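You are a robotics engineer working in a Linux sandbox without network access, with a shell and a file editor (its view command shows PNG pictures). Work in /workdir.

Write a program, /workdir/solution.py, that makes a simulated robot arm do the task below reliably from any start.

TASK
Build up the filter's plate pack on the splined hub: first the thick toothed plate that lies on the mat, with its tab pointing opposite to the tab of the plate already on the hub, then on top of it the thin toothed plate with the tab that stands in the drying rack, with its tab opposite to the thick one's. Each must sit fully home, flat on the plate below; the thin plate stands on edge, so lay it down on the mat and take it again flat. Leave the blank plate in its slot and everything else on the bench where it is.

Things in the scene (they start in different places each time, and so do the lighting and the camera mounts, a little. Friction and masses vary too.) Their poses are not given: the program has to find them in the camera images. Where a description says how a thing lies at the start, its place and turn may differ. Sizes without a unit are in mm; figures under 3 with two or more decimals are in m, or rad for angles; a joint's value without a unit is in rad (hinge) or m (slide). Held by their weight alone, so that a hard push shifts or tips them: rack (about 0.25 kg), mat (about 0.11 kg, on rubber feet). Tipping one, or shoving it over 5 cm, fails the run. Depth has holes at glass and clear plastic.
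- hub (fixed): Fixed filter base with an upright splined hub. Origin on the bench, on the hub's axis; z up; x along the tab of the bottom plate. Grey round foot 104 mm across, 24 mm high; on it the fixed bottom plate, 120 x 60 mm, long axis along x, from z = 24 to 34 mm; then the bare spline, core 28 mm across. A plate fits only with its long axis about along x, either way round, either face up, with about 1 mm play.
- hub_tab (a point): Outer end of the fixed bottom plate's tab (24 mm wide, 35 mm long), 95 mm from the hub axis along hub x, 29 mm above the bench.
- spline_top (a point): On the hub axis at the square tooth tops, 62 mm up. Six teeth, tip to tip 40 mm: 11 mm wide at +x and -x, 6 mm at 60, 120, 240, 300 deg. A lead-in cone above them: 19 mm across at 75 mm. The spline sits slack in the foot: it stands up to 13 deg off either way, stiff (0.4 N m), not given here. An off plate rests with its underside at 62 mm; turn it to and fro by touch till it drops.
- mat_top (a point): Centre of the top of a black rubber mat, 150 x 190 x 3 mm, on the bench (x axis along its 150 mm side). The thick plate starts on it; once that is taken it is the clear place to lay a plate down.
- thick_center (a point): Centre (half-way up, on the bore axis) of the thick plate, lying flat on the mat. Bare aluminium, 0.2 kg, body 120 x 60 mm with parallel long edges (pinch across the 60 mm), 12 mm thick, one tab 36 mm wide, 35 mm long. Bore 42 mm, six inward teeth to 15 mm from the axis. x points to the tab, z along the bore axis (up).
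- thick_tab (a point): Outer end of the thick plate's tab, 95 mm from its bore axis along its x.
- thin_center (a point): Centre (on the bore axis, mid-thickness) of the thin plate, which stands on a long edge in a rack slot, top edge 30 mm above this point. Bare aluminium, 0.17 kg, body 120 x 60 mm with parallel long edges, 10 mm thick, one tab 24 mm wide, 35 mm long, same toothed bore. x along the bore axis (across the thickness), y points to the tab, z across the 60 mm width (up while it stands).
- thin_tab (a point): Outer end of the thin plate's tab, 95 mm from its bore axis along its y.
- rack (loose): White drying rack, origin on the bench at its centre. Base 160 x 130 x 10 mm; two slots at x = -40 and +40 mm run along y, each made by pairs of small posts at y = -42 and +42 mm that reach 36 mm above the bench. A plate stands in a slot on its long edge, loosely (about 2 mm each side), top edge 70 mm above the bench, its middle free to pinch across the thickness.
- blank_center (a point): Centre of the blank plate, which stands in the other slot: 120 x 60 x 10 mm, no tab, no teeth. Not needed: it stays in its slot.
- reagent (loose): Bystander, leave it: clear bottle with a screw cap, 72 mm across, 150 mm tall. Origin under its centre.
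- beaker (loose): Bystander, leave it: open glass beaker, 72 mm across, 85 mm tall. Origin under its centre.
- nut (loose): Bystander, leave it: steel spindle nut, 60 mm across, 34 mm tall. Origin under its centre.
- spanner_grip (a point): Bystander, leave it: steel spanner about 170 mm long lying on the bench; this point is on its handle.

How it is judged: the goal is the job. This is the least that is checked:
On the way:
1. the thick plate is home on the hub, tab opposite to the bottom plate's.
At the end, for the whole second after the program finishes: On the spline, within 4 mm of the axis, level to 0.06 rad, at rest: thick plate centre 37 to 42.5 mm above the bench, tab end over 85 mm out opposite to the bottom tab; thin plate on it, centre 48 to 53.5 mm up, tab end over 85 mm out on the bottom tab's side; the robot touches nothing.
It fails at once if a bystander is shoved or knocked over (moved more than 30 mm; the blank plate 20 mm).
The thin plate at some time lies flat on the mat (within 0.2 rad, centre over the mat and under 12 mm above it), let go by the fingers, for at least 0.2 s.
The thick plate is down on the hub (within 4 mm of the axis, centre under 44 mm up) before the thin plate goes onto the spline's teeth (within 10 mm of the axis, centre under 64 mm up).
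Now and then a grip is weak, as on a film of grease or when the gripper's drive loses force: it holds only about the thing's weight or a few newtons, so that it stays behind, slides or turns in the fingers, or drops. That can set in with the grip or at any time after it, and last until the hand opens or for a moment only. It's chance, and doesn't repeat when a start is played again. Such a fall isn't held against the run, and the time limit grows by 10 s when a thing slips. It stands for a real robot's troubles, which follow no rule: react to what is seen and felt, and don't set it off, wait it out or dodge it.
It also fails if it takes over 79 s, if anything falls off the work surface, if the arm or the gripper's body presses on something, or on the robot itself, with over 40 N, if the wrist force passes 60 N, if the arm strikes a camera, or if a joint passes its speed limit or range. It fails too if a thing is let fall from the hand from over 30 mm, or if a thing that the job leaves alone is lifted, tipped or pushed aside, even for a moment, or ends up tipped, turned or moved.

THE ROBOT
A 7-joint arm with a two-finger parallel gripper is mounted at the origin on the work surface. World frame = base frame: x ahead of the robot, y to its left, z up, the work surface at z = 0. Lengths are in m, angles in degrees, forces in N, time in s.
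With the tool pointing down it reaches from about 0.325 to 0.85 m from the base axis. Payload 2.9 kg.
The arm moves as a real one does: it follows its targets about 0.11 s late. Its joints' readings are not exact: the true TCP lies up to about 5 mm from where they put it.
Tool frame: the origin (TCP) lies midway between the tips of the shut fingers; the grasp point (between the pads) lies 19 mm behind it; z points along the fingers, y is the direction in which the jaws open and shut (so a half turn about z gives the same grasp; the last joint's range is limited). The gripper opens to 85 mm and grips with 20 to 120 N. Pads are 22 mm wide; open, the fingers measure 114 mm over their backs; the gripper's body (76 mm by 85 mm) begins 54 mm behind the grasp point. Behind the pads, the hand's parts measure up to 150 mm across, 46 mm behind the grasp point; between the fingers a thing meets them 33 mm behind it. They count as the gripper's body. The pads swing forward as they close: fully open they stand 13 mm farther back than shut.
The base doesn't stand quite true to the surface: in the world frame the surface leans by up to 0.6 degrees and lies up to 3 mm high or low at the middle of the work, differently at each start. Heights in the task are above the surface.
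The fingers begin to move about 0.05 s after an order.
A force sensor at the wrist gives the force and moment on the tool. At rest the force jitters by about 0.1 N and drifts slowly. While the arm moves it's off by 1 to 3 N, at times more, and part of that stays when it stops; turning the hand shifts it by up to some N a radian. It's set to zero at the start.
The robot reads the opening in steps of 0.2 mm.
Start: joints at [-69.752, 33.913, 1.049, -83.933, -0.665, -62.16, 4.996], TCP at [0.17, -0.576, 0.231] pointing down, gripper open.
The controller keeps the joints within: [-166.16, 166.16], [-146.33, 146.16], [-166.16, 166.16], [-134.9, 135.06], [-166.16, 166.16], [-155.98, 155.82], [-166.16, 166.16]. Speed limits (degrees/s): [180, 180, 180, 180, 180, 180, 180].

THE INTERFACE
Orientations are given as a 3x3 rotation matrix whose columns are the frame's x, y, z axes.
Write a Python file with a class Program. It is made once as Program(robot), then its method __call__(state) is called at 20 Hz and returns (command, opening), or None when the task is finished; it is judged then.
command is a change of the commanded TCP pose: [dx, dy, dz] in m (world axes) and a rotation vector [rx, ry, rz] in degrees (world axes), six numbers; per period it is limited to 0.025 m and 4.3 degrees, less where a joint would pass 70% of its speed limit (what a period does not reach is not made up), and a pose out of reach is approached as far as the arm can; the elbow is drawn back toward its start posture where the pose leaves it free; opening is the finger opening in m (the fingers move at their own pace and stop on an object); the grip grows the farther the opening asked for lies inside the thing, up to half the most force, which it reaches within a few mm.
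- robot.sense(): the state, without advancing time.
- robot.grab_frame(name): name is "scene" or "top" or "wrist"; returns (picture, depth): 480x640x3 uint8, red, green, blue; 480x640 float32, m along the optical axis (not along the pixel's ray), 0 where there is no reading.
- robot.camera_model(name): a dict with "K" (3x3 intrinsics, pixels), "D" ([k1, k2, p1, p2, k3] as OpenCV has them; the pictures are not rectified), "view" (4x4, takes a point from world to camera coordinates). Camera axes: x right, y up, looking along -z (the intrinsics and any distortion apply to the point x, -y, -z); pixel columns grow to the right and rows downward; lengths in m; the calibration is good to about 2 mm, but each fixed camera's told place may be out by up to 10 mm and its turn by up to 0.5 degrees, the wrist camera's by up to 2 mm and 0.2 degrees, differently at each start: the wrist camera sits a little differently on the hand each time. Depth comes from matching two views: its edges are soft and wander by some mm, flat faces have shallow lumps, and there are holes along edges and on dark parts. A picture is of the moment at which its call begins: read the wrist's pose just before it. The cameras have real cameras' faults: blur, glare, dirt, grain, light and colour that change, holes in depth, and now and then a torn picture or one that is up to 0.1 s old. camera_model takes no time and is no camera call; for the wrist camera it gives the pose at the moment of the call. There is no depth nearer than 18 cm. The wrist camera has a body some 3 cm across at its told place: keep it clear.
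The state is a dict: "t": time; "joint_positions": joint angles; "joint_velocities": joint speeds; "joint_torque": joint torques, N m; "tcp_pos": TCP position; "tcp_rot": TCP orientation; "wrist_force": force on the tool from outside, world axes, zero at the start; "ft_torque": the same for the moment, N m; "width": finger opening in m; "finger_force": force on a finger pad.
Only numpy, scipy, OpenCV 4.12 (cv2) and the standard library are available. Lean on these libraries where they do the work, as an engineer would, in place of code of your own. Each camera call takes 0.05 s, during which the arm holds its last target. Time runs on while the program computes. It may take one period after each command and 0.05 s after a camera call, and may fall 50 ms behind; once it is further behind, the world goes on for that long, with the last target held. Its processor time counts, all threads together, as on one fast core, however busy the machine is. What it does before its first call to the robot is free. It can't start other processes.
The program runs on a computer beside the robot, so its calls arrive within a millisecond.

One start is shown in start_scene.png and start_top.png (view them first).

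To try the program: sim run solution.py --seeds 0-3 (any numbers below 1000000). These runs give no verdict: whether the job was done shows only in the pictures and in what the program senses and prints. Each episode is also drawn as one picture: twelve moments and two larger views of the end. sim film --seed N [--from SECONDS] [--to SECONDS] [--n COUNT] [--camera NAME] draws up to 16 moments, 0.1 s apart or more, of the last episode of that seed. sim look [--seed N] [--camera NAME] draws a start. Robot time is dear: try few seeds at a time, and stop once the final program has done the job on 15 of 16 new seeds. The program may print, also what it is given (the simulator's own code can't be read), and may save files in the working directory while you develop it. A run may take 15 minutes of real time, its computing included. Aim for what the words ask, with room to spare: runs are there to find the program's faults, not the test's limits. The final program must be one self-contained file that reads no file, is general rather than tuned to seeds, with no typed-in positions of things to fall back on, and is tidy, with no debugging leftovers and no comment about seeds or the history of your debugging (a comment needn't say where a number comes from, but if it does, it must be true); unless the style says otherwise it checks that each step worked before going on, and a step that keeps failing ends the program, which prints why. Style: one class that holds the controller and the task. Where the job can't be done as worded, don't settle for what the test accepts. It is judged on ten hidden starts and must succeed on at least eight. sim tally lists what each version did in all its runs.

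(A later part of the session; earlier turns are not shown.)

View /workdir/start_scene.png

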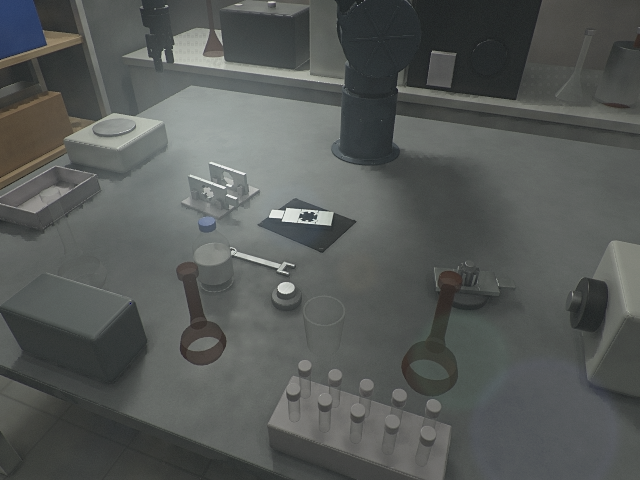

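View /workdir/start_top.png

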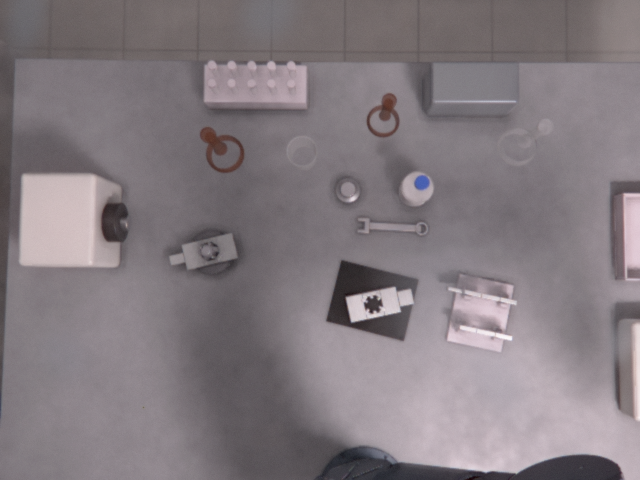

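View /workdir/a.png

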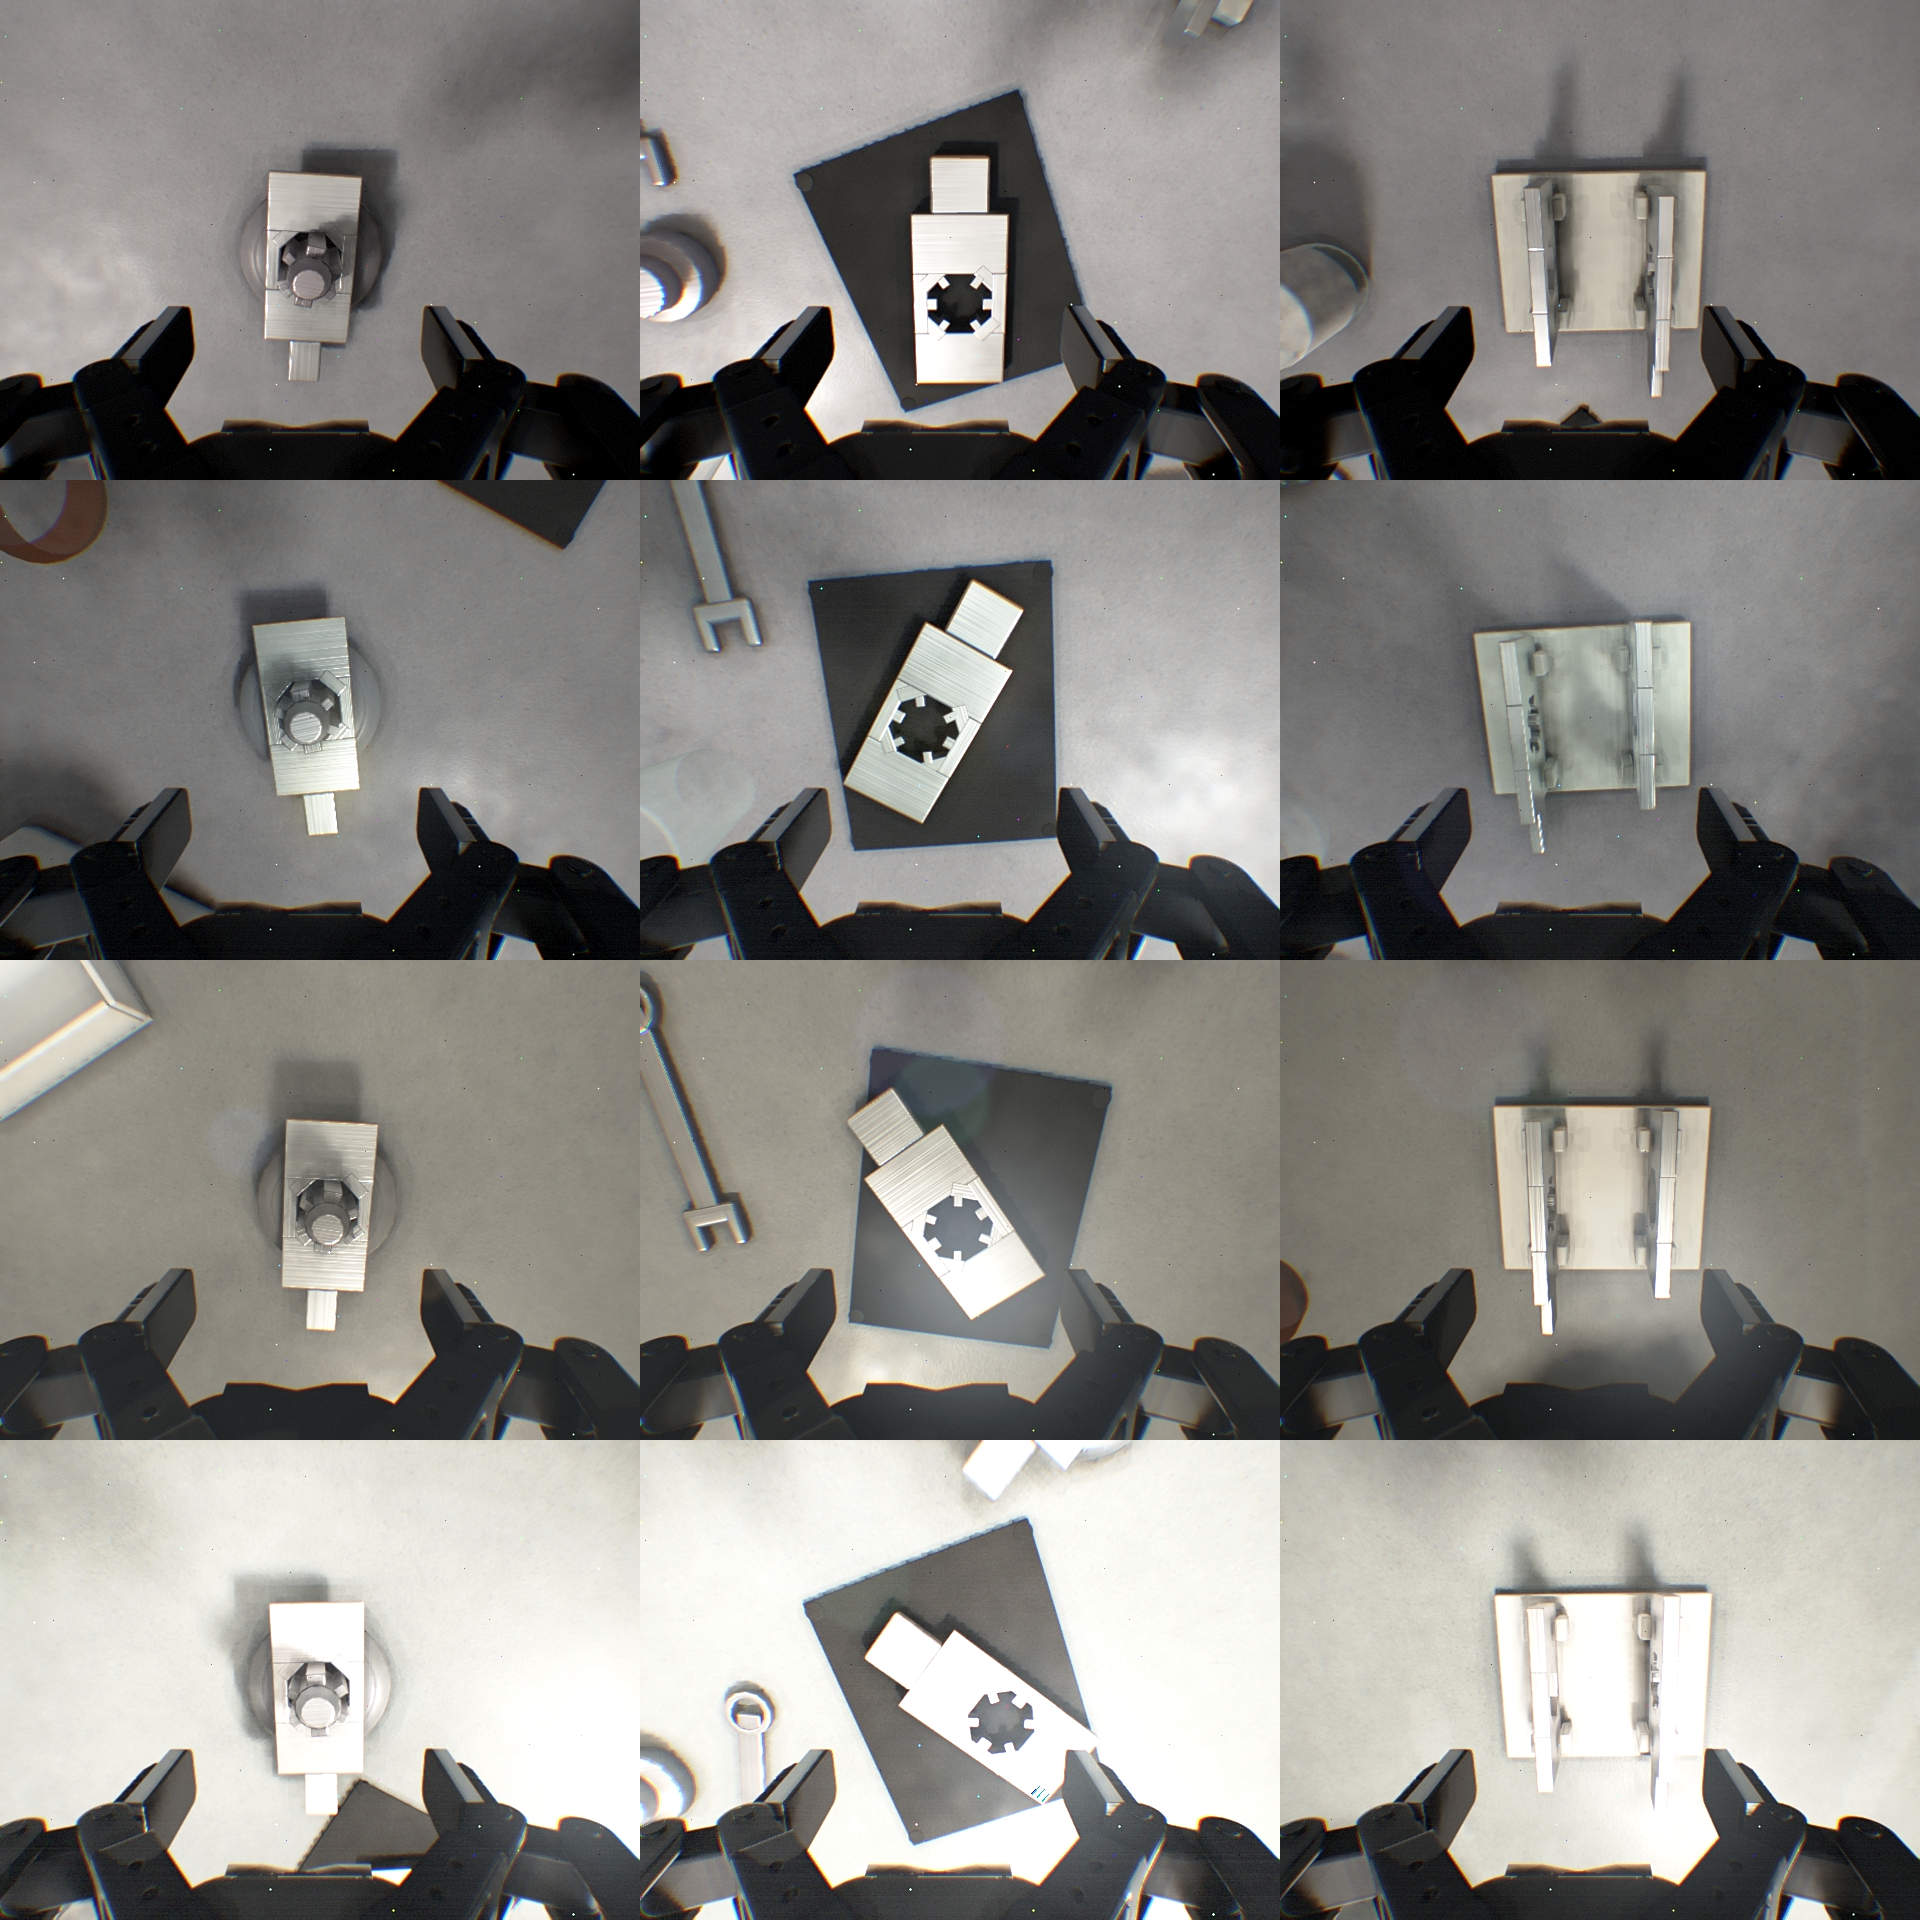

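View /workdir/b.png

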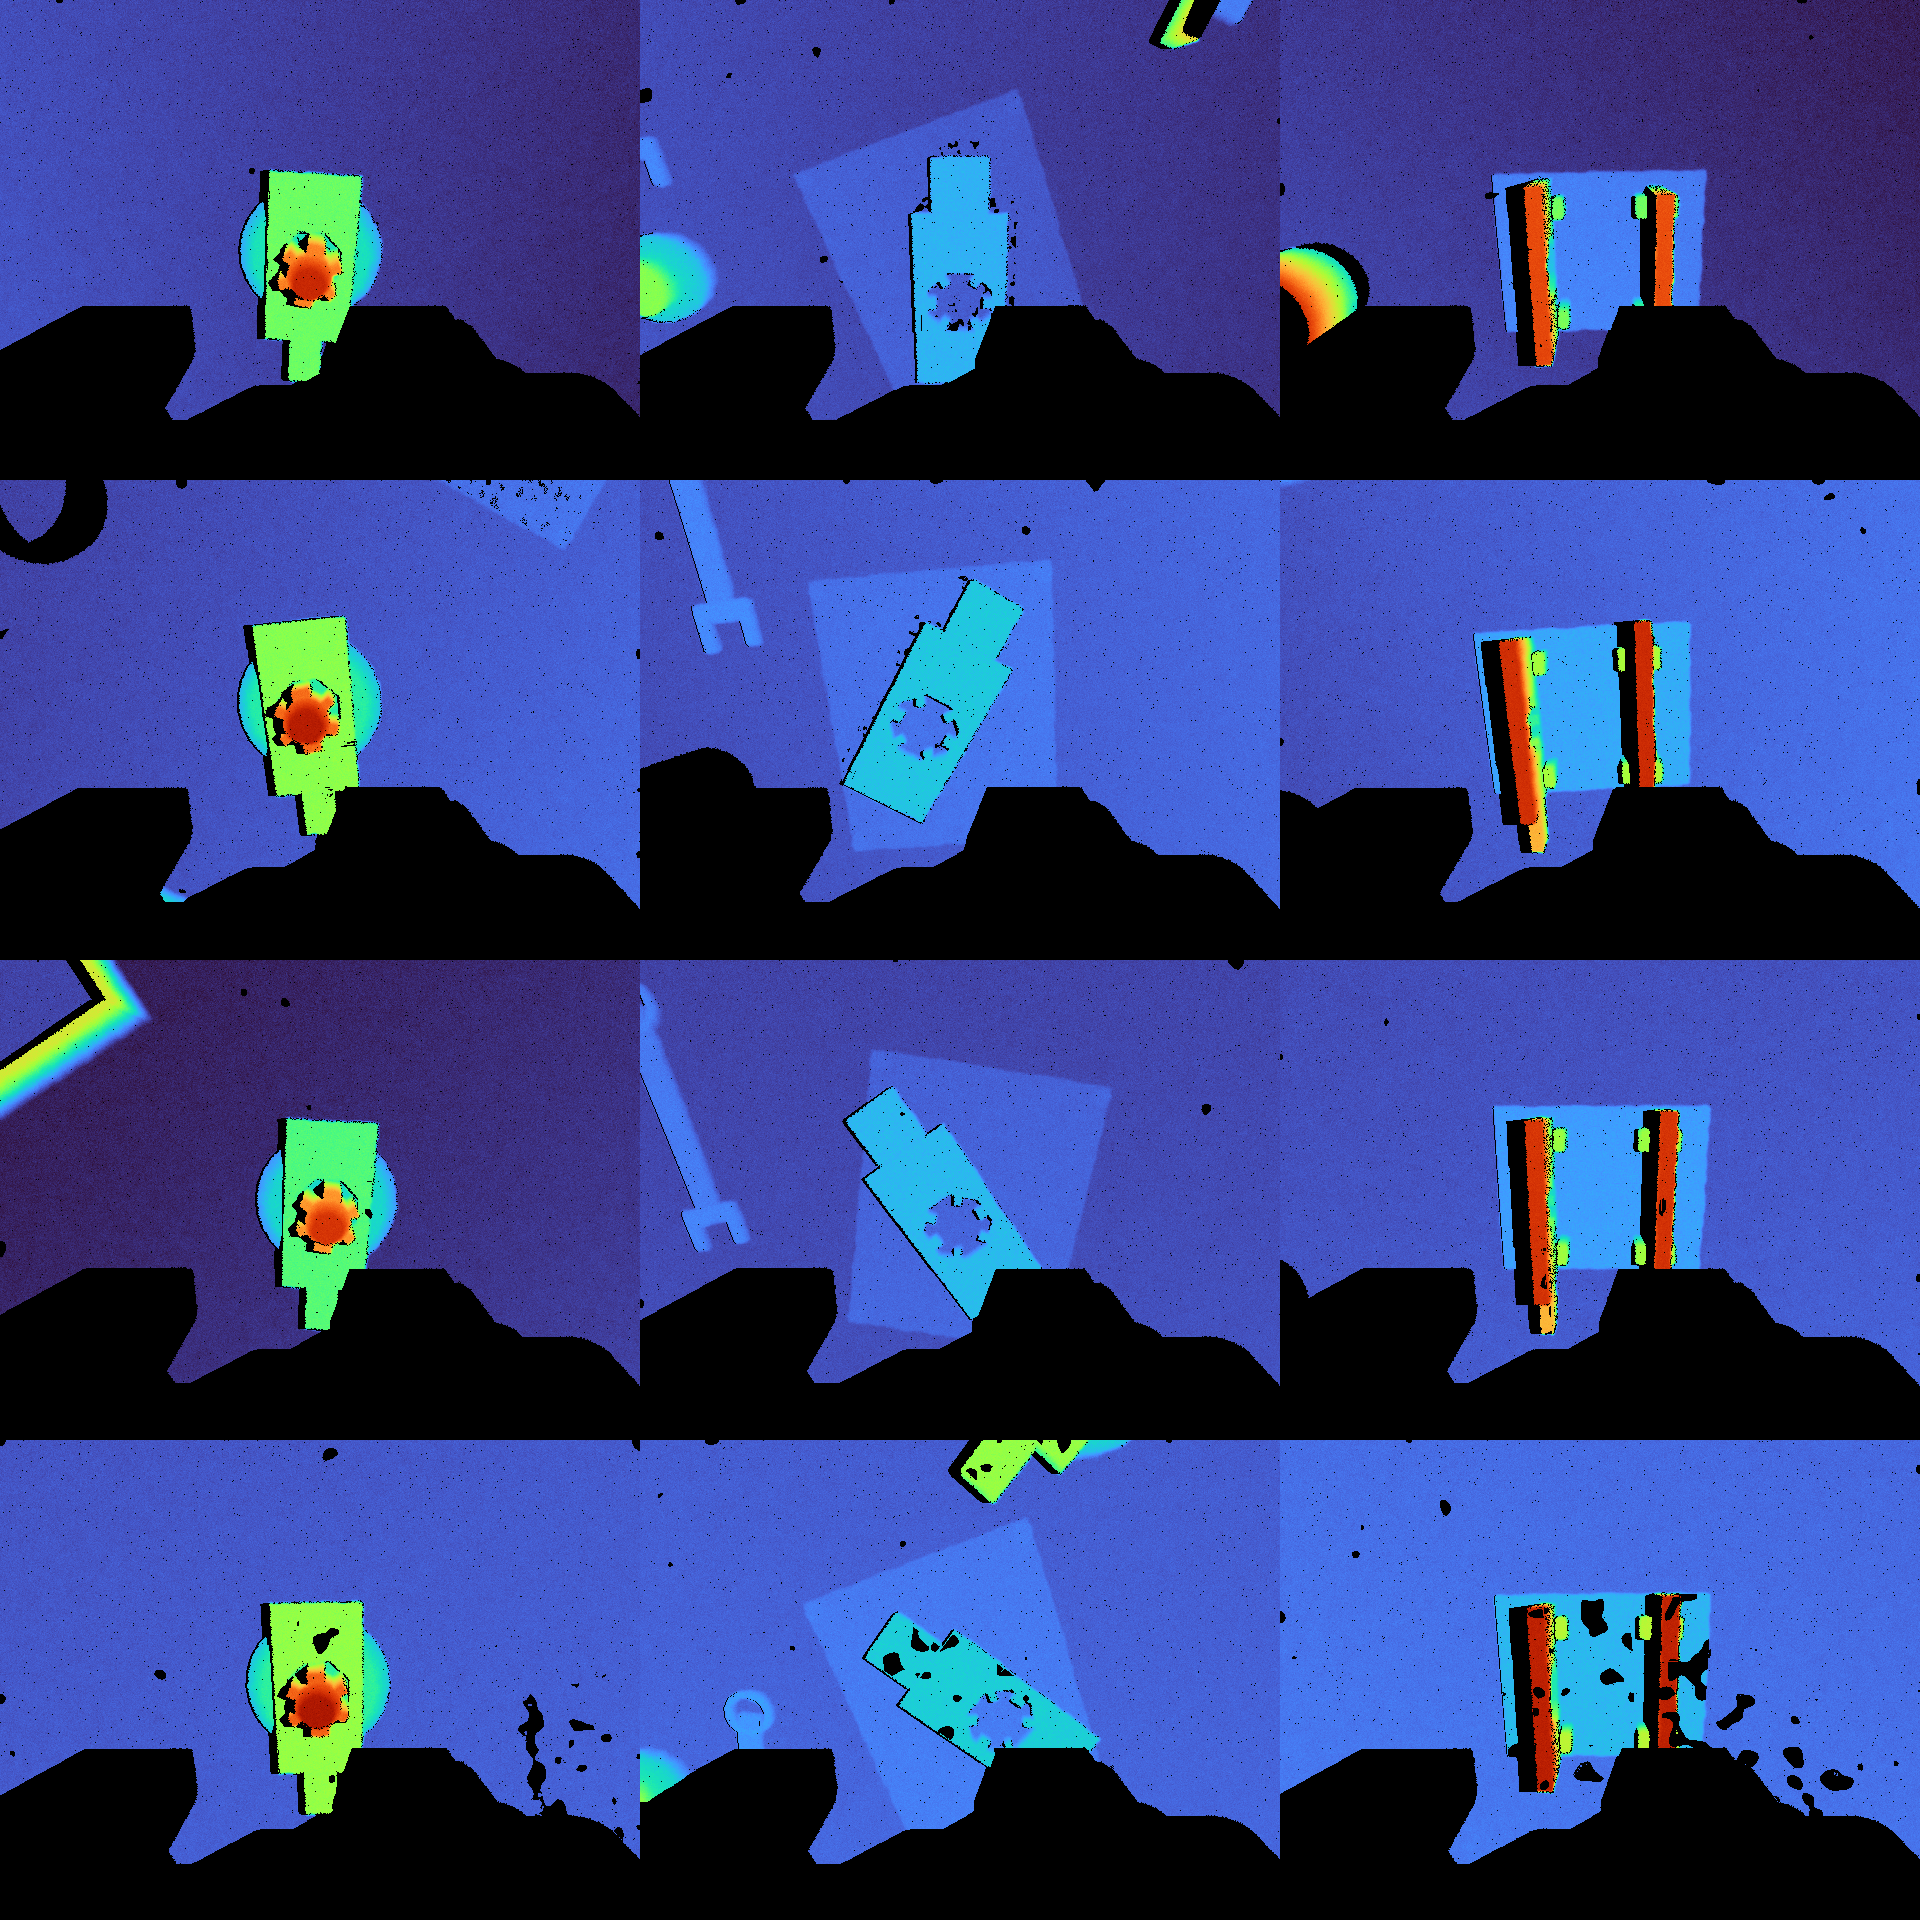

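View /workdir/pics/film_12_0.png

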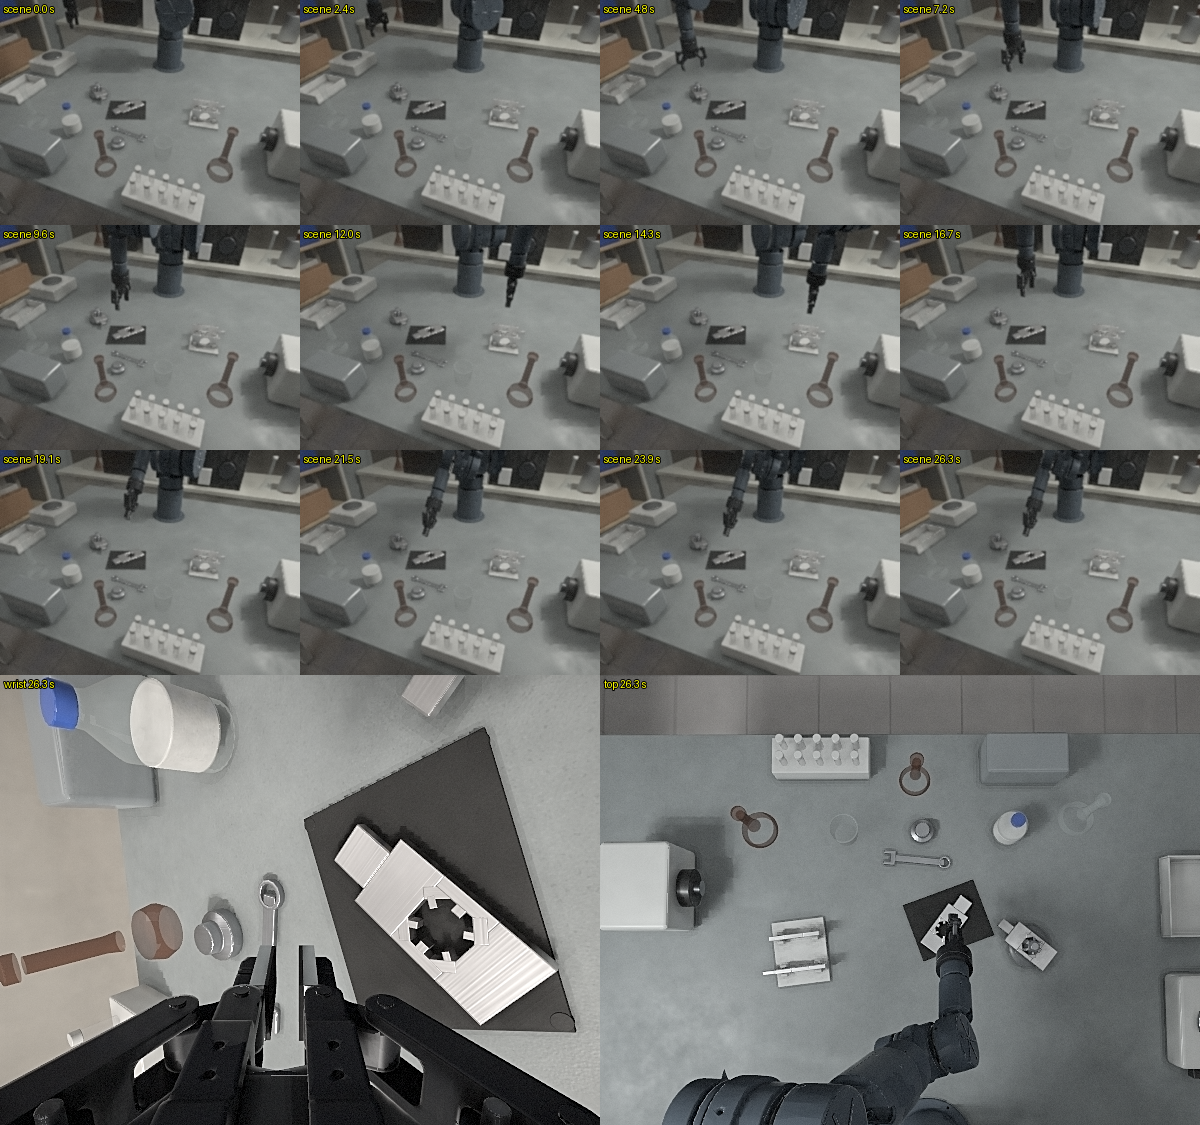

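```bash
cd /workdir; cat > solution.py <<'E'
"""Build the filter's plate pack: the thick plate from the mat, then the thin one from the rack.

The top camera gives the rough layout and the obstacles, the wrist camera's depth the exact poses,
and the wrist force guides every contact. The task is a generator that yields one command a period.

Lengths are in m and angles in rad. A frame is a 4x4 matrix; a plate's frame lies on the face seen
from above, x toward the tab. A hand pose is the vector [x, y, z, tilt x, tilt y, yaw]: the tool
points down with its x axis at that yaw, and is then turned by the horizontal rotation vector tilt.
"""
from types import SimpleNamespace

import cv2
import numpy as np
from scipy.optimize import least_squares
from scipy.spatial import cKDTree
from scipy.spatial.transform import Rotation

PERIOD = 0.05
UP = np.array([0.0, 0.0, 1.0])
DEG = np.pi / 180

# The things. seat: height of the underside when home; turn: of the tab from the hub's tab;
# hold: how far from the bore, toward the tab, the fingers take the plate when it lies flat.
PLATE_WIDTH = 0.060
THICK = SimpleNamespace(name="thick", thickness=0.012, seat=0.034, turn=np.pi, hold=0.008)
THIN = SimpleNamespace(name="thin", thickness=0.010, seat=0.046, turn=0.0, hold=0.006)
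TEETH_TOP, CONE_TOP, MAT_TOP = 0.062, 0.075, 0.003

# The robot.
JOINT_LIMITS = np.array([166, 146, 166, 135, 166, 156, 166]) * DEG
JOINT_AXES = np.array([[0, 0, 1], [0, 1, 0], [0, 0, 1], [0, -1, 0], [0, 0, 1], [0, -1, 0], [0, 0, 1.0]])
LINKS = np.array([[0, 0.1266, 0.3713], [0, 0, 0.4755], [0, -0.0993, 0], [0, 0, 0.3737],
                  [0, -0.074, 0], [0, 0, 0.3591], [0, 0, 0]])
HAND_SPHERES = np.array([[0, 0, -0.02, 0.03], [0, 0.04, -0.065, 0.035], [0, -0.04, -0.065, 0.035],
                         [0, 0, -0.11, 0.055], [0.068, 0, -0.142, 0.03], [0, 0, -0.18, 0.055],
                         [0, 0, -0.26, 0.065], [0, 0, -0.36, 0.11]])
WIDE_OPEN = 0.085

# The way of working.
CELL = 0.002            # of the charts in which outlines are searched
MAP_CELL = 0.004        # of the top camera's map
MAP_ORIGIN, MAP_SHAPE = np.array([0.22, -0.62]), (190, 310)
PINCH_DEPTH = 0.024     # of the fingertips below the standing plate's top edge
PINCH_OFFSET = 0.016    # toward the tab, so that a fingertip cannot catch in the bore
LEAN = 35 * DEG         # of the hand while it lays the thin plate down
MAX_FAILURES = 4        # for one plate


class Program:
    def __init__(self, robot):
        self.robot = robot
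        self.random = np.random.default_rng(0)
        self.templates = {name: self.outline_templates(name, step)
                          for name, step in (("thick", 5), ("thin", 5), ("edge", 3))}
        self.lenses = {}
        self.state = None
        self.pose = None            # where the hand is meant to be
        self.opening = WIDE_OPEN
        self.held = None            # width of the grip while a plate is carried
        self.reach_error = 0.0      # how much higher surfaces are felt than seen
        self.hub = self.spline_turn = self.mat = self.obstacles = None
        self.steps = self.task()

    def __call__(self, state):
        self.state = state
        command = next(self.steps, None)
        return None if command is None else (command, self.opening)

    # ---------------------------------------------------------------- geometry

    @staticmethod
    def wrap(angle):
        return (angle + np.pi) % (2 * np.pi) - np.pi

    @staticmethod
    def heading(yaw):
        return np.array([np.cos(yaw), np.sin(yaw), 0.0])

    @staticmethod
    def yaw_of(frame):
        return np.arctan2(frame[1, 0], frame[0, 0])

    @staticmethod
    def tilt_of(normal):
        """The horizontal rotation vector that turns UP into normal."""
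        axis = np.array([-normal[1], normal[0], 0.0])
        return axis / np.sinc(np.arccos(np.clip(normal[2], -1, 1)) / np.pi)

    @classmethod
    def frame(cls, origin, yaw=0.0, normal=UP):
        frame = np.eye(4)
        frame[:3, :3] = (Rotation.from_rotvec(cls.tilt_of(normal)) * Rotation.from_rotvec(yaw * UP)).as_matrix()
        frame[:3, 3] = origin
        return frame

    @staticmethod
    def rotation(pose):
        return Rotation.from_rotvec([pose[3], pose[4], 0]) * Rotation.from_euler("xz", [np.pi, pose[5]])

    @classmethod
    def hand_pose(cls, position, x_axis, back=UP):
        """The pose with the tool's x along x_axis and its z against back, yaw within the wrist's turn."""
        tilt = cls.tilt_of(back)
        level = Rotation.from_rotvec(-tilt).apply(x_axis)
        azimuth = np.arctan2(position[1], position[0])
        return np.r_[position, tilt[:2], azimuth + cls.wrap(np.arctan2(level[1], level[0]) - azimuth)]

    @staticmethod
    def shifted(pose, offset):
        return pose + np.r_[offset, 0, 0, 0]

    @staticmethod
    def tip_setback(width):
        """How far the fingertips stand behind the TCP at an opening (they swing on 57 mm links)."""
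        return 0.0569 - np.sqrt(0.0571 ** 2 - (width / 2 - 0.0049) ** 2)

    @staticmethod
    def box(x, y, half_x, half_y):
        return np.maximum(abs(x) - half_x, abs(y) - half_y)

    @classmethod
    def outline(cls, name, x, y):
        """Signed distance from a thing's outline as seen from above, negative inside."""
        if name == "edge":
            return cls.box(x, y, 0.060, 0.005)
        if name == "mat":
            return cls.box(x, y, 0.075, 0.095)
        if name == "spline":
            teeth = [cls.box(x * np.cos(a) + y * np.sin(a), y * np.cos(a) - x * np.sin(a), 0.020, half)
                     for a, half in ((0, 0.0055), (60 * DEG, 0.003), (120 * DEG, 0.003))]
            return np.min(teeth + [np.hypot(x, y) - 0.014], axis=0)
        tab = cls.box(x - 0.060, y, 0.035, 0.018 if name == "thick" else 0.012)
        return np.minimum(cls.box(x, y, 0.060, 0.030), tab)

    @staticmethod
    def turned_grid(yaw, cell, half):
        x, y = np.mgrid[-half:half + 1, -half:half + 1] * cell
        return x * np.cos(yaw) + y * np.sin(yaw), y * np.cos(yaw) - x * np.sin(yaw)

    @classmethod
    def outline_templates(cls, name, step, cell=CELL):
        """One template per yaw, positive inside the outline and negative on a rim; a perfect match scores 1."""
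        templates = []
        for yaw in np.arange(0, 180 if name in ("edge", "mat") else 360, step) * DEG:
            x, y = cls.turned_grid(yaw, cell, round((0.135 if name == "mat" else 0.106) / cell))
            distance = cls.outline(name, x, y)
            inside, rim = distance < 0, (distance > 0) & (distance < 0.012)
            if name in ("thick", "thin"):
                inside &= np.hypot(x, y) > 0.023
            templates.append((yaw, np.float32(inside / inside.sum() - rim / rim.sum()) / 2))
        return templates

    # ---------------------------------------------------------------- seeing

    def capture(self, camera):
        """An undistorted picture with its world points, and the bench's plane."""
        model = self.robot.camera_model(camera)
        picture, depth = self.robot.grab_frame(camera)
        K = np.array(model["K"])
        if camera not in self.lenses:
            maps = cv2.initUndistortRectifyMap(K, np.array(model["D"]), None, K, (640, 480), cv2.CV_32FC1)
            rows, columns = np.mgrid[:480, :640]
            self.lenses[camera] = maps, np.float32(np.dstack([columns, rows, np.ones_like(rows)]) @ np.linalg.inv(K).T)
        maps, rays = self.lenses[camera]
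        to_camera = np.diag([1.0, -1, -1, 1]) @ model["view"]
        to_world = np.linalg.inv(to_camera)
        depth = cv2.remap(depth, *maps, cv2.INTER_NEAREST)
        view = SimpleNamespace(valid=depth > 0, projection=K @ to_camera[:3], eye=to_world[:3, 3],
                               points=cv2.transform(rays * depth[..., None], to_world[:3]),
                               grey=cv2.remap(cv2.cvtColor(picture, cv2.COLOR_RGB2GRAY), *maps, cv2.INTER_LINEAR),
                               directions=lambda mask: rays[mask] @ to_world[:3, :3].T)
        sample = view.points[::7, ::7][view.valid[::7, ::7]]
        sample = sample[abs(sample[:, 2]) < 0.03]
        if len(sample) < 200:
            raise RuntimeError(f"the {camera} camera does not see the bench")
        view.bench, _ = self.dominant_plane(sample, 0.0012 if camera == "wrist" else 0.005)
        view.height = self.distance_from(view, view.bench)
        return view

    @staticmethod
    def distance_from(view, frame):
        return cv2.transform(view.points, np.linalg.inv(frame)[2:3])

    @staticmethod
    def on_plane(frame, xy):
        """The point of a frame's plane that lies at xy."""
        return np.r_[xy[:2], frame[2, 3] - (xy[:2] - frame[:2, 3]) @ frame[:2, 2] / frame[2, 2]]

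    def dominant_plane(self, points, tolerance):
        """The frame of the plane with most points on it, from seeds of neighbouring points, and those points' mask."""
        seeds = points[self.random.integers(len(points), size=40)]
        patches = points[cKDTree(points).query(seeds, 40)[1]]
        centres = patches.mean(axis=1)
        normals = np.linalg.svd(patches - centres[:, None], full_matrices=False)[2][:, 2]
        near = abs(points @ normals.T - (centres * normals).sum(axis=1)) < tolerance
        inliers = near[:, near.sum(axis=0).argmax()]
        for _ in range(4):
            centre = points[inliers].mean(axis=0)
            normal = np.linalg.svd(points[inliers] - centre, full_matrices=False)[2][2]
            inliers = abs((points - centre) @ normal) < tolerance
        return self.frame(centre, normal=np.float64(normal) * np.sign(normal[2])), inliers

    @staticmethod
    def resample(view, image, frame, cell, half):
        """The image as it falls on a frame's plane: a square about the origin, rows along x, columns along y."""
        chart_to_plane = np.array([[0, cell, -half * cell], [cell, 0, -half * cell], [0, 0, 0], [0, 0, 1]])
        return cv2.warpPerspective(np.float32(image), view.projection @ frame @ chart_to_plane,
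                                   (2 * half + 1,) * 2, flags=cv2.INTER_LINEAR | cv2.WARP_INVERSE_MAP)

    def face_labels(self, view, frame):
        """Per pixel: 1 on the frame's plane, -1 where the camera sees past it, 0 where hidden or unknown."""
        distance = self.distance_from(view, frame)
        return (np.float32(abs(distance) < 0.003) - (distance <= -0.003)) * view.valid

    def search(self, chart, templates, frame, cell):
        """The score and frame of the best match in a chart made by resample()."""
        best = None
        for yaw, template in templates:
            _, score, _, (column, row) = cv2.minMaxLoc(cv2.matchTemplate(chart, template, cv2.TM_CCORR))
            if best is None or score > best[0]:
                best = score, (np.array([row, column]) - (len(chart) - len(template)) / 2) * cell, yaw
        return best[0], frame @ self.frame(np.r_[best[1], 0], best[2])

    def refine(self, view, labels, name, frame):
        """Shift and turn the frame in its plane until the outline lies on the labels' edges."""
        cell = 0.0007
        half = 40 if name == "spline" else 145
        chart = self.resample(view, labels, frame, cell, half)
        x, y = self.turned_grid(0, cell, half)
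        near = (abs(self.outline(name, x, y)) < 0.005) & (abs(chart) > 0.5)
        x, y, seen = x[near], y[near], chart[near]

        def misfit(p):
            dx, dy, cos, sin = x - p[0], y - p[1], np.cos(p[2]), np.sin(p[2])
            return np.tanh(self.outline(name, dx * cos + dy * sin, dy * cos - dx * sin) / 0.001) + seen

        p = least_squares(misfit, np.zeros(3), x_scale=[0.001, 0.001, 0.02], ftol=1e-4, max_nfev=15).x
        return frame @ self.frame([p[0], p[1], 0], p[2])

    def height_of(self, view, frame):
        return (frame[:3, 3] - view.bench[:3, 3]) @ view.bench[:3, 2]

    def find_lying(self, view, name, near, accept=lambda frame: True):
        """The frame of the best flat or sloping plate face around near, or None."""
        points = view.points[::3, ::3][(view.valid & (view.height > 0.006))[::3, ::3]]
        points = points[(np.linalg.norm(points[:, :2] - near[:2], axis=1) < 0.17) & (points[:, 2] < 0.13)]
        best_score, best = 0.5, None
        for _ in range(6):
            if len(points) < 200 or best_score > 0.75:
                break
            plane, inliers = self.dominant_plane(points, 0.0015)
            points = points[~inliers]
            if plane[2, 2] < 0.6 or inliers.sum() < 150:
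                continue
            labels = self.face_labels(view, plane)
            score, frame = self.search(self.resample(view, labels, plane, CELL, 100), self.templates[name], plane, CELL)
            if score > best_score and accept(frame):
                best_score, best = score, self.refine(view, labels, name, frame)
        return best

    def find_standing(self, view, near):
        """The frame of the top edge of the standing plate that has a tab, in the rack or out of it, or None."""
        for height in (0.070, 0.0615):
            plane = self.frame(self.on_plane(view.bench, near) + height * UP, normal=view.bench[:3, 2])
            labels = self.face_labels(view, plane)
            chart = self.resample(view, labels, plane, CELL, 110)
            for _ in range(2):
                score, frame = self.search(chart, self.templates["edge"], plane, CELL)
                if score < 0.45:
                    break
                frame = self.refine(view, labels, "edge", frame)
                x, y, z = cv2.transform(view.points, np.linalg.inv(frame)[:3])[view.valid].T
                tab = x[(self.box(abs(x) - 0.080, y, 0.015, 0.006) < 0) & (abs(z + 0.018) < 0.004)]
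                top = z[(self.outline("edge", x, y) < -0.002) & (abs(z) < 0.005)]
                if len(tab) > 60:
                    return frame @ self.frame(np.median(top) * UP, 0 if np.median(tab) > 0 else np.pi)
                row, column = (np.linalg.solve(plane, frame[:, 3])[:2] / CELL + 110).astype(int)
                cv2.circle(chart, (int(column), int(row)), 25, 0, -1)
        return None

    def measure_spline(self, view, face):
        """The spline's yaw against the hub's, from the teeth over a plate face centred on the hub."""
        normal = view.bench[:3, 2]
        frame = self.frame(face[:3, 3] + (TEETH_TOP - self.height_of(view, face)) * normal, self.yaw_of(self.hub), normal)
        labels = np.sign(self.distance_from(view, frame) + 0.003) * view.valid
        chart = self.resample(view, labels, frame, 0.0007, 34)
        turns = np.arange(-16, 17, 2) * DEG
        scores = [-(np.sign(self.outline("spline", *self.turned_grid(turn, 0.0007, 34))) * chart).sum() for turn in turns]
        teeth = self.refine(view, labels, "spline", frame @ self.frame(np.zeros(3), turns[np.argmax(scores)]))
        return np.clip(self.wrap(self.yaw_of(teeth) - self.yaw_of(self.hub)), -14 * DEG, 14 * DEG)

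    def survey(self):
        """Rough frames of the hub, the rack, the mat and the thick plate, and the obstacles, from the top camera."""
        view = self.capture("top")
        cells = np.int32(np.floor((view.points[..., :2] - MAP_ORIGIN) / MAP_CELL + 0.5))
        used = view.valid & (cells >= 0).all(axis=2) & (cells < MAP_SHAPE).all(axis=2) & (abs(view.height - 0.14) < 0.17)
        index = np.ravel_multi_index(cells[used].T, MAP_SHAPE)
        count, total = (np.bincount(index, weights, np.prod(MAP_SHAPE)).reshape(MAP_SHAPE)
                        for weights in (None, view.height[used]))
        heights = np.float32(total / np.maximum(count, 1))
        heights = np.where(count > 0, heights, cv2.medianBlur(heights, 5))
        hub = self.match_relief(heights, self.hub_relief, 360, 10)
        rack = self.match_relief(heights, self.rack_relief, 180, 6)

        between = self.frame(self.on_plane(view.bench, (hub[:3, 3] + rack[:3, 3]) / 2))
        low = (view.height < 0.025) | ~view.valid
        dark = np.clip(4 * (0.6 - view.grey / np.median(view.grey[used])), -1, 1) * low
        score, mat = self.search(self.resample(view, dark, between, MAP_CELL, 130),
                                 self.outline_templates("mat", 6, MAP_CELL), between, MAP_CELL)
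        if score < 0.3:
            raise RuntimeError("the top camera does not show the mat")
        face = self.frame(mat[:3, 3] + THICK.thickness * UP)
        _, thick = self.search(self.resample(view, -dark, face, CELL, 80), self.templates["thick"], face, CELL)

        # Solid things become columns of points. Glass shows as holes: it may be anywhere along those rays.
        solid = np.c_[np.argwhere(heights > 0.02) * MAP_CELL + MAP_ORIGIN, heights[heights > 0.02]][::2]
        holes = cv2.morphologyEx(np.uint8(~view.valid), cv2.MORPH_OPEN, np.ones((3, 3), np.uint8)) > 0
        rays = view.directions(holes)[::3]
        glass = np.vstack([view.eye + rays * (z - view.eye[2]) / rays[:, 2:] for z in np.arange(0.02, 0.19, 0.04)])
        for thing, radius in ((mat, 0.125), (rack, 0.115), (hub, 0.10)):
            glass = glass[np.linalg.norm(glass[:, :2] - thing[:2, 3], axis=1) > radius]
        obstacles = np.vstack([solid, solid * [1, 1, 0.66], solid * [1, 1, 0.33], glass])
        return hub, rack, mat, thick, obstacles[obstacles[:, 0] > 0.25]

    @classmethod
    def hub_relief(cls, x, y):
        radius = np.hypot(x, y)
        height = np.select([radius < 0.011, radius < 0.018, cls.outline("thin", x, y) < 0, radius < 0.052],
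                           [CONE_TOP, TEETH_TOP, THICK.seat, 0.024])
        return height, (radius < 0.07) | (cls.box(x, y, 0.11, 0.04) < 0)

    @classmethod
    def rack_relief(cls, x, y):
        """With x along the slots."""
        height = np.select([cls.box(x, abs(y) - 0.04, 0.06, 0.006) < 0, cls.box(x, y, 0.065, 0.08) < 0], [0.07, 0.01])
        return height, cls.box(x, y, 0.075, 0.09) < 0

    def match_relief(self, heights, relief, span, step):
        """The frame on the bench at which a relief fits the height map best."""
        half, matches = 28, []
        for yaw in np.arange(0, span, step) * DEG:
            height, mask = relief(*self.turned_grid(yaw, MAP_CELL, half))
            height = cv2.GaussianBlur(np.float32(height), (0, 0), 1)
            error, _, corner, _ = cv2.minMaxLoc(cv2.matchTemplate(heights, height, cv2.TM_SQDIFF, mask=np.float32(mask)))
            matches.append((error / (height ** 2 * mask).sum(), corner[::-1], yaw))
        error, corner, yaw = min(matches)
        if error > 0.45:
            raise RuntimeError("the top camera does not show the hub and the rack")
        return self.frame(np.r_[MAP_ORIGIN + np.add(corner, half) * MAP_CELL, 0], yaw)

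    def task(self):
        yield None
E
cat > t.py <<'E'
import pickle,glob,numpy as np,cv2,time
cv2.setNumThreads(1)
from solution import *
np.set_printoptions(precision=4,suppress=True,linewidth=200)
class R:
    def camera_model(s,n): return s.f[1]
    def grab_frame(s,n): return s.f[0]
r=R(); P=Program(r)
def d(f): return None if f is None else np.r_[f[:3,3]*1000,np.degrees(P.yaw_of(f)),np.degrees(np.arccos(f[2,2]))].round(1)
for f in sorted(glob.glob('d/p_*.pkl')):
    r.f=pickle.load(open(f,'rb'))['top']; t=time.process_time(); o=P.survey(); print([d(x)[[0,1,3]].tolist() for x in o[:4]],len(o[4]),round(time.process_time()-t,2))
for f in sorted(glob.glob('d/q_*.pkl')):
    fr=pickle.load(open(f,'rb'))[1]; r.f=fr['top']; hub,rack,mat,thick,_=P.survey(); print(f,d(hub),d(rack),d(thick))
    for n in('hub','hub2','mat','mat2','rack','rack2'):
        r.f=fr[n]; t=time.process_time(); v=P.capture('wrist'); e=''
        if n[0]=='h':
            F=P.find_lying(v,'thin',hub[:3,3]); P.hub=F; e=np.degrees(P.measure_spline(v,F)).round(1)
        elif n[0]=='m': F=P.find_lying(v,'thick',mat[:3,3])
        else: F=P.find_standing(v,rack[:3,3])
        print('  ',n,d(F),None if F is None else round(P.height_of(v,F)*1000,1),e,d(v.bench),round(time.process_time()-t,2))
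E
OMP_NUM_THREADS=1 python3 t.py
```

```text
[[384.0, 260.0, 100.0], [416.0, -244.0, 66.0], [528.0, 0.0, 18.0], [526.0, 22.0, -90.0]] 25407 0.39
[[468.0, -420.0, 60.0], [516.0, 352.0, 66.0], [440.0, 62.0, 174.0], [446.0, 70.0, -55.0]] 24653 0.36
[[484.0, -256.0, 50.0], [476.0, 316.0, 96.0], [552.0, -54.0, 18.0], [526.0, -42.0, -35.0]] 24252 0.34
[[556.0, 392.0, 130.0], [468.0, -380.0, 78.0], [540.0, 122.0, 6.0], [552.0, 124.0, -120.0]] 25701 0.34
[[520.0, -224.0, 50.0], [512.0, 388.0, 108.0], [604.0, 10.0, 174.0], [616.0, 38.0, -50.0]] 25287 0.34
[[632.0, -252.0, 80.0], [508.0, 296.0, 108.0], [446.0, -22.0, 12.0], [462.0, 4.0, -120.0]] 25085 0.35
[[532.0, 288.0, 70.0], [592.0, -372.0, 78.0], [466.0, 70.0, 12.0], [480.0, 96.0, -85.0]] 25464 0.35
[[552.0, 236.0, 70.0], [568.0, -260.0, 108.0], [568.0, -44.0, 18.0], [564.0, -34.0, -30.0]] 25606 0.35
d/q_1799219328812.pkl [384. 260.   0. 100.   0.] [ 416. -240.    0.   66.    0.] [526.   22.   13.4 -90.    0. ]
   hub [384.4 262.9  29.6  96.1   0.5] 34.0 -9.7 [381.2 205.3  -4.7  -0.    0.6] 0.13
   hub2 [384.4 263.1  29.5  95.8   0.7] 34.0 -9.0 [375.6 213.1  -4.7  -0.    0.6] 0.11
   mat [525.4  26.8  11.4 -90.2   0.5] 15.3  [508.8 -60.7  -4.4  -0.    0.6] 0.11
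   mat2 [525.7  26.8  11.2 -90.4   1.1] 15.2  [506.5 -42.3  -4.4  -0.    0.6] 0.1
   rack None None  [ 372.4 -289.7   -6.2   -0.     0.6] 0.08
   rack2 None None  [ 371.3 -282.9   -6.3   -0.     0.6] 0.08
d/q_1799219329629.pkl [556. 392.   0. 120.   0.] [ 468. -380.    0.   78.    0.] [ 552.   124.    14.9 -120.     nan]
   hub [566.8 375.4  32.2 125.7   0.5] 33.9 6.1 [568.4 344.5  -1.7  -0.    0.6] 0.11
   hub2 [566.9 375.4  32.3 125.5   0.3] 33.9 6.7 [562.4 353.5  -1.5   0.    0.6] 0.11
   mat [ 562.6  106.8   14.3 -119.1    0.7] 15.3  [514.3  60.5  -0.6  -0.    0.5] 0.1
   mat2 [ 562.6  107.3   14.4 -119.     0.5] 15.2  [508.7  71.9  -0.4   0.    0.5] 0.1
   rack [ 515.  -398.5   69.3   80.9    0.6] 69.9  [ 446.4 -432.2    0.1    0.     0.6] 0.03
   rack2 [ 515.2 -397.8   69.5   80.8    0.6] 70.0  [ 445.7 -423.7    0.2    0.     0.6] 0.03
d/q_1799219329778.pkl [ 468. -420.    0.   60.    0.] [516. 352.   0.  66.   0.] [446.   70.   17.4 -55.    0. ]
   hub [ 457.  -418.9   27.2   56.9    0.4] 34.0 -6.7 [ 423.8 -444.5   -7.     0.     0.5] 0.11
   hub2 [ 456.9 -419.    27.1   56.6    0.4] 34.1 -7.6 [ 418.2 -426.7   -7.     0.     0.5] 0.11
   mat [437.5  66.4  12.5 -55.9   0.3] 15.3  [420.7   6.9  -3.2   0.    0.4] 0.1
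   mat2 [437.7  66.9  12.3 -56.2   0.3] 15.3  [421.5  20.1  -3.3   0.    0.4] 0.11
   rack [547.7 335.7  68.6  65.6   0.4] 70.1  [488.7 312.4  -1.7  -0.    0.4] 0.03
   rack2 [547.8 336.1  68.5  65.5   0.4] 70.1  [488.  320.1  -1.7  -0.    0.4] 0.06
d/q_1799219329961.pkl [ 484. -252.    0.   50.    0.] [476. 316.   0.  96.   0.] [526.  -42.   19.8 -35.    0. ]
   hub [ 479.4 -255.7   33.3   50.9    0.1] 34.0 2.4 [ 444.  -288.9   -0.9   -0.     0.3] 0.12
   hub2 [ 479.8 -255.6   33.1   50.8    0.2] 34.0 2.8 [ 449.2 -285.6   -1.1   -0.     0.3] 0.11
   mat [520.  -44.8  15.6 -37.    0.3] 15.3  [ 536.1 -113.8   -0.1   -0.     0.3] 0.29
   mat2 [520.4 -44.1  15.4 -37.1   0.2] 15.3  [526.9 -95.   -0.2  -0.    0.4] 0.11
   rack None None  [472.5 261.7   1.9  -0.    0.3] 0.07
   rack2 None None  [468.4 267.2   1.8  -0.    0.4] 0.08
/workdir/t.py:9: RuntimeWarning: invalid value encountered in arccos
  def d(f): return None if f is None else np.r_[f[:3,3]*1000,np.degrees(P.yaw_of(f)),np.degrees(np.arccos(f[2,2]))].round(1)
```

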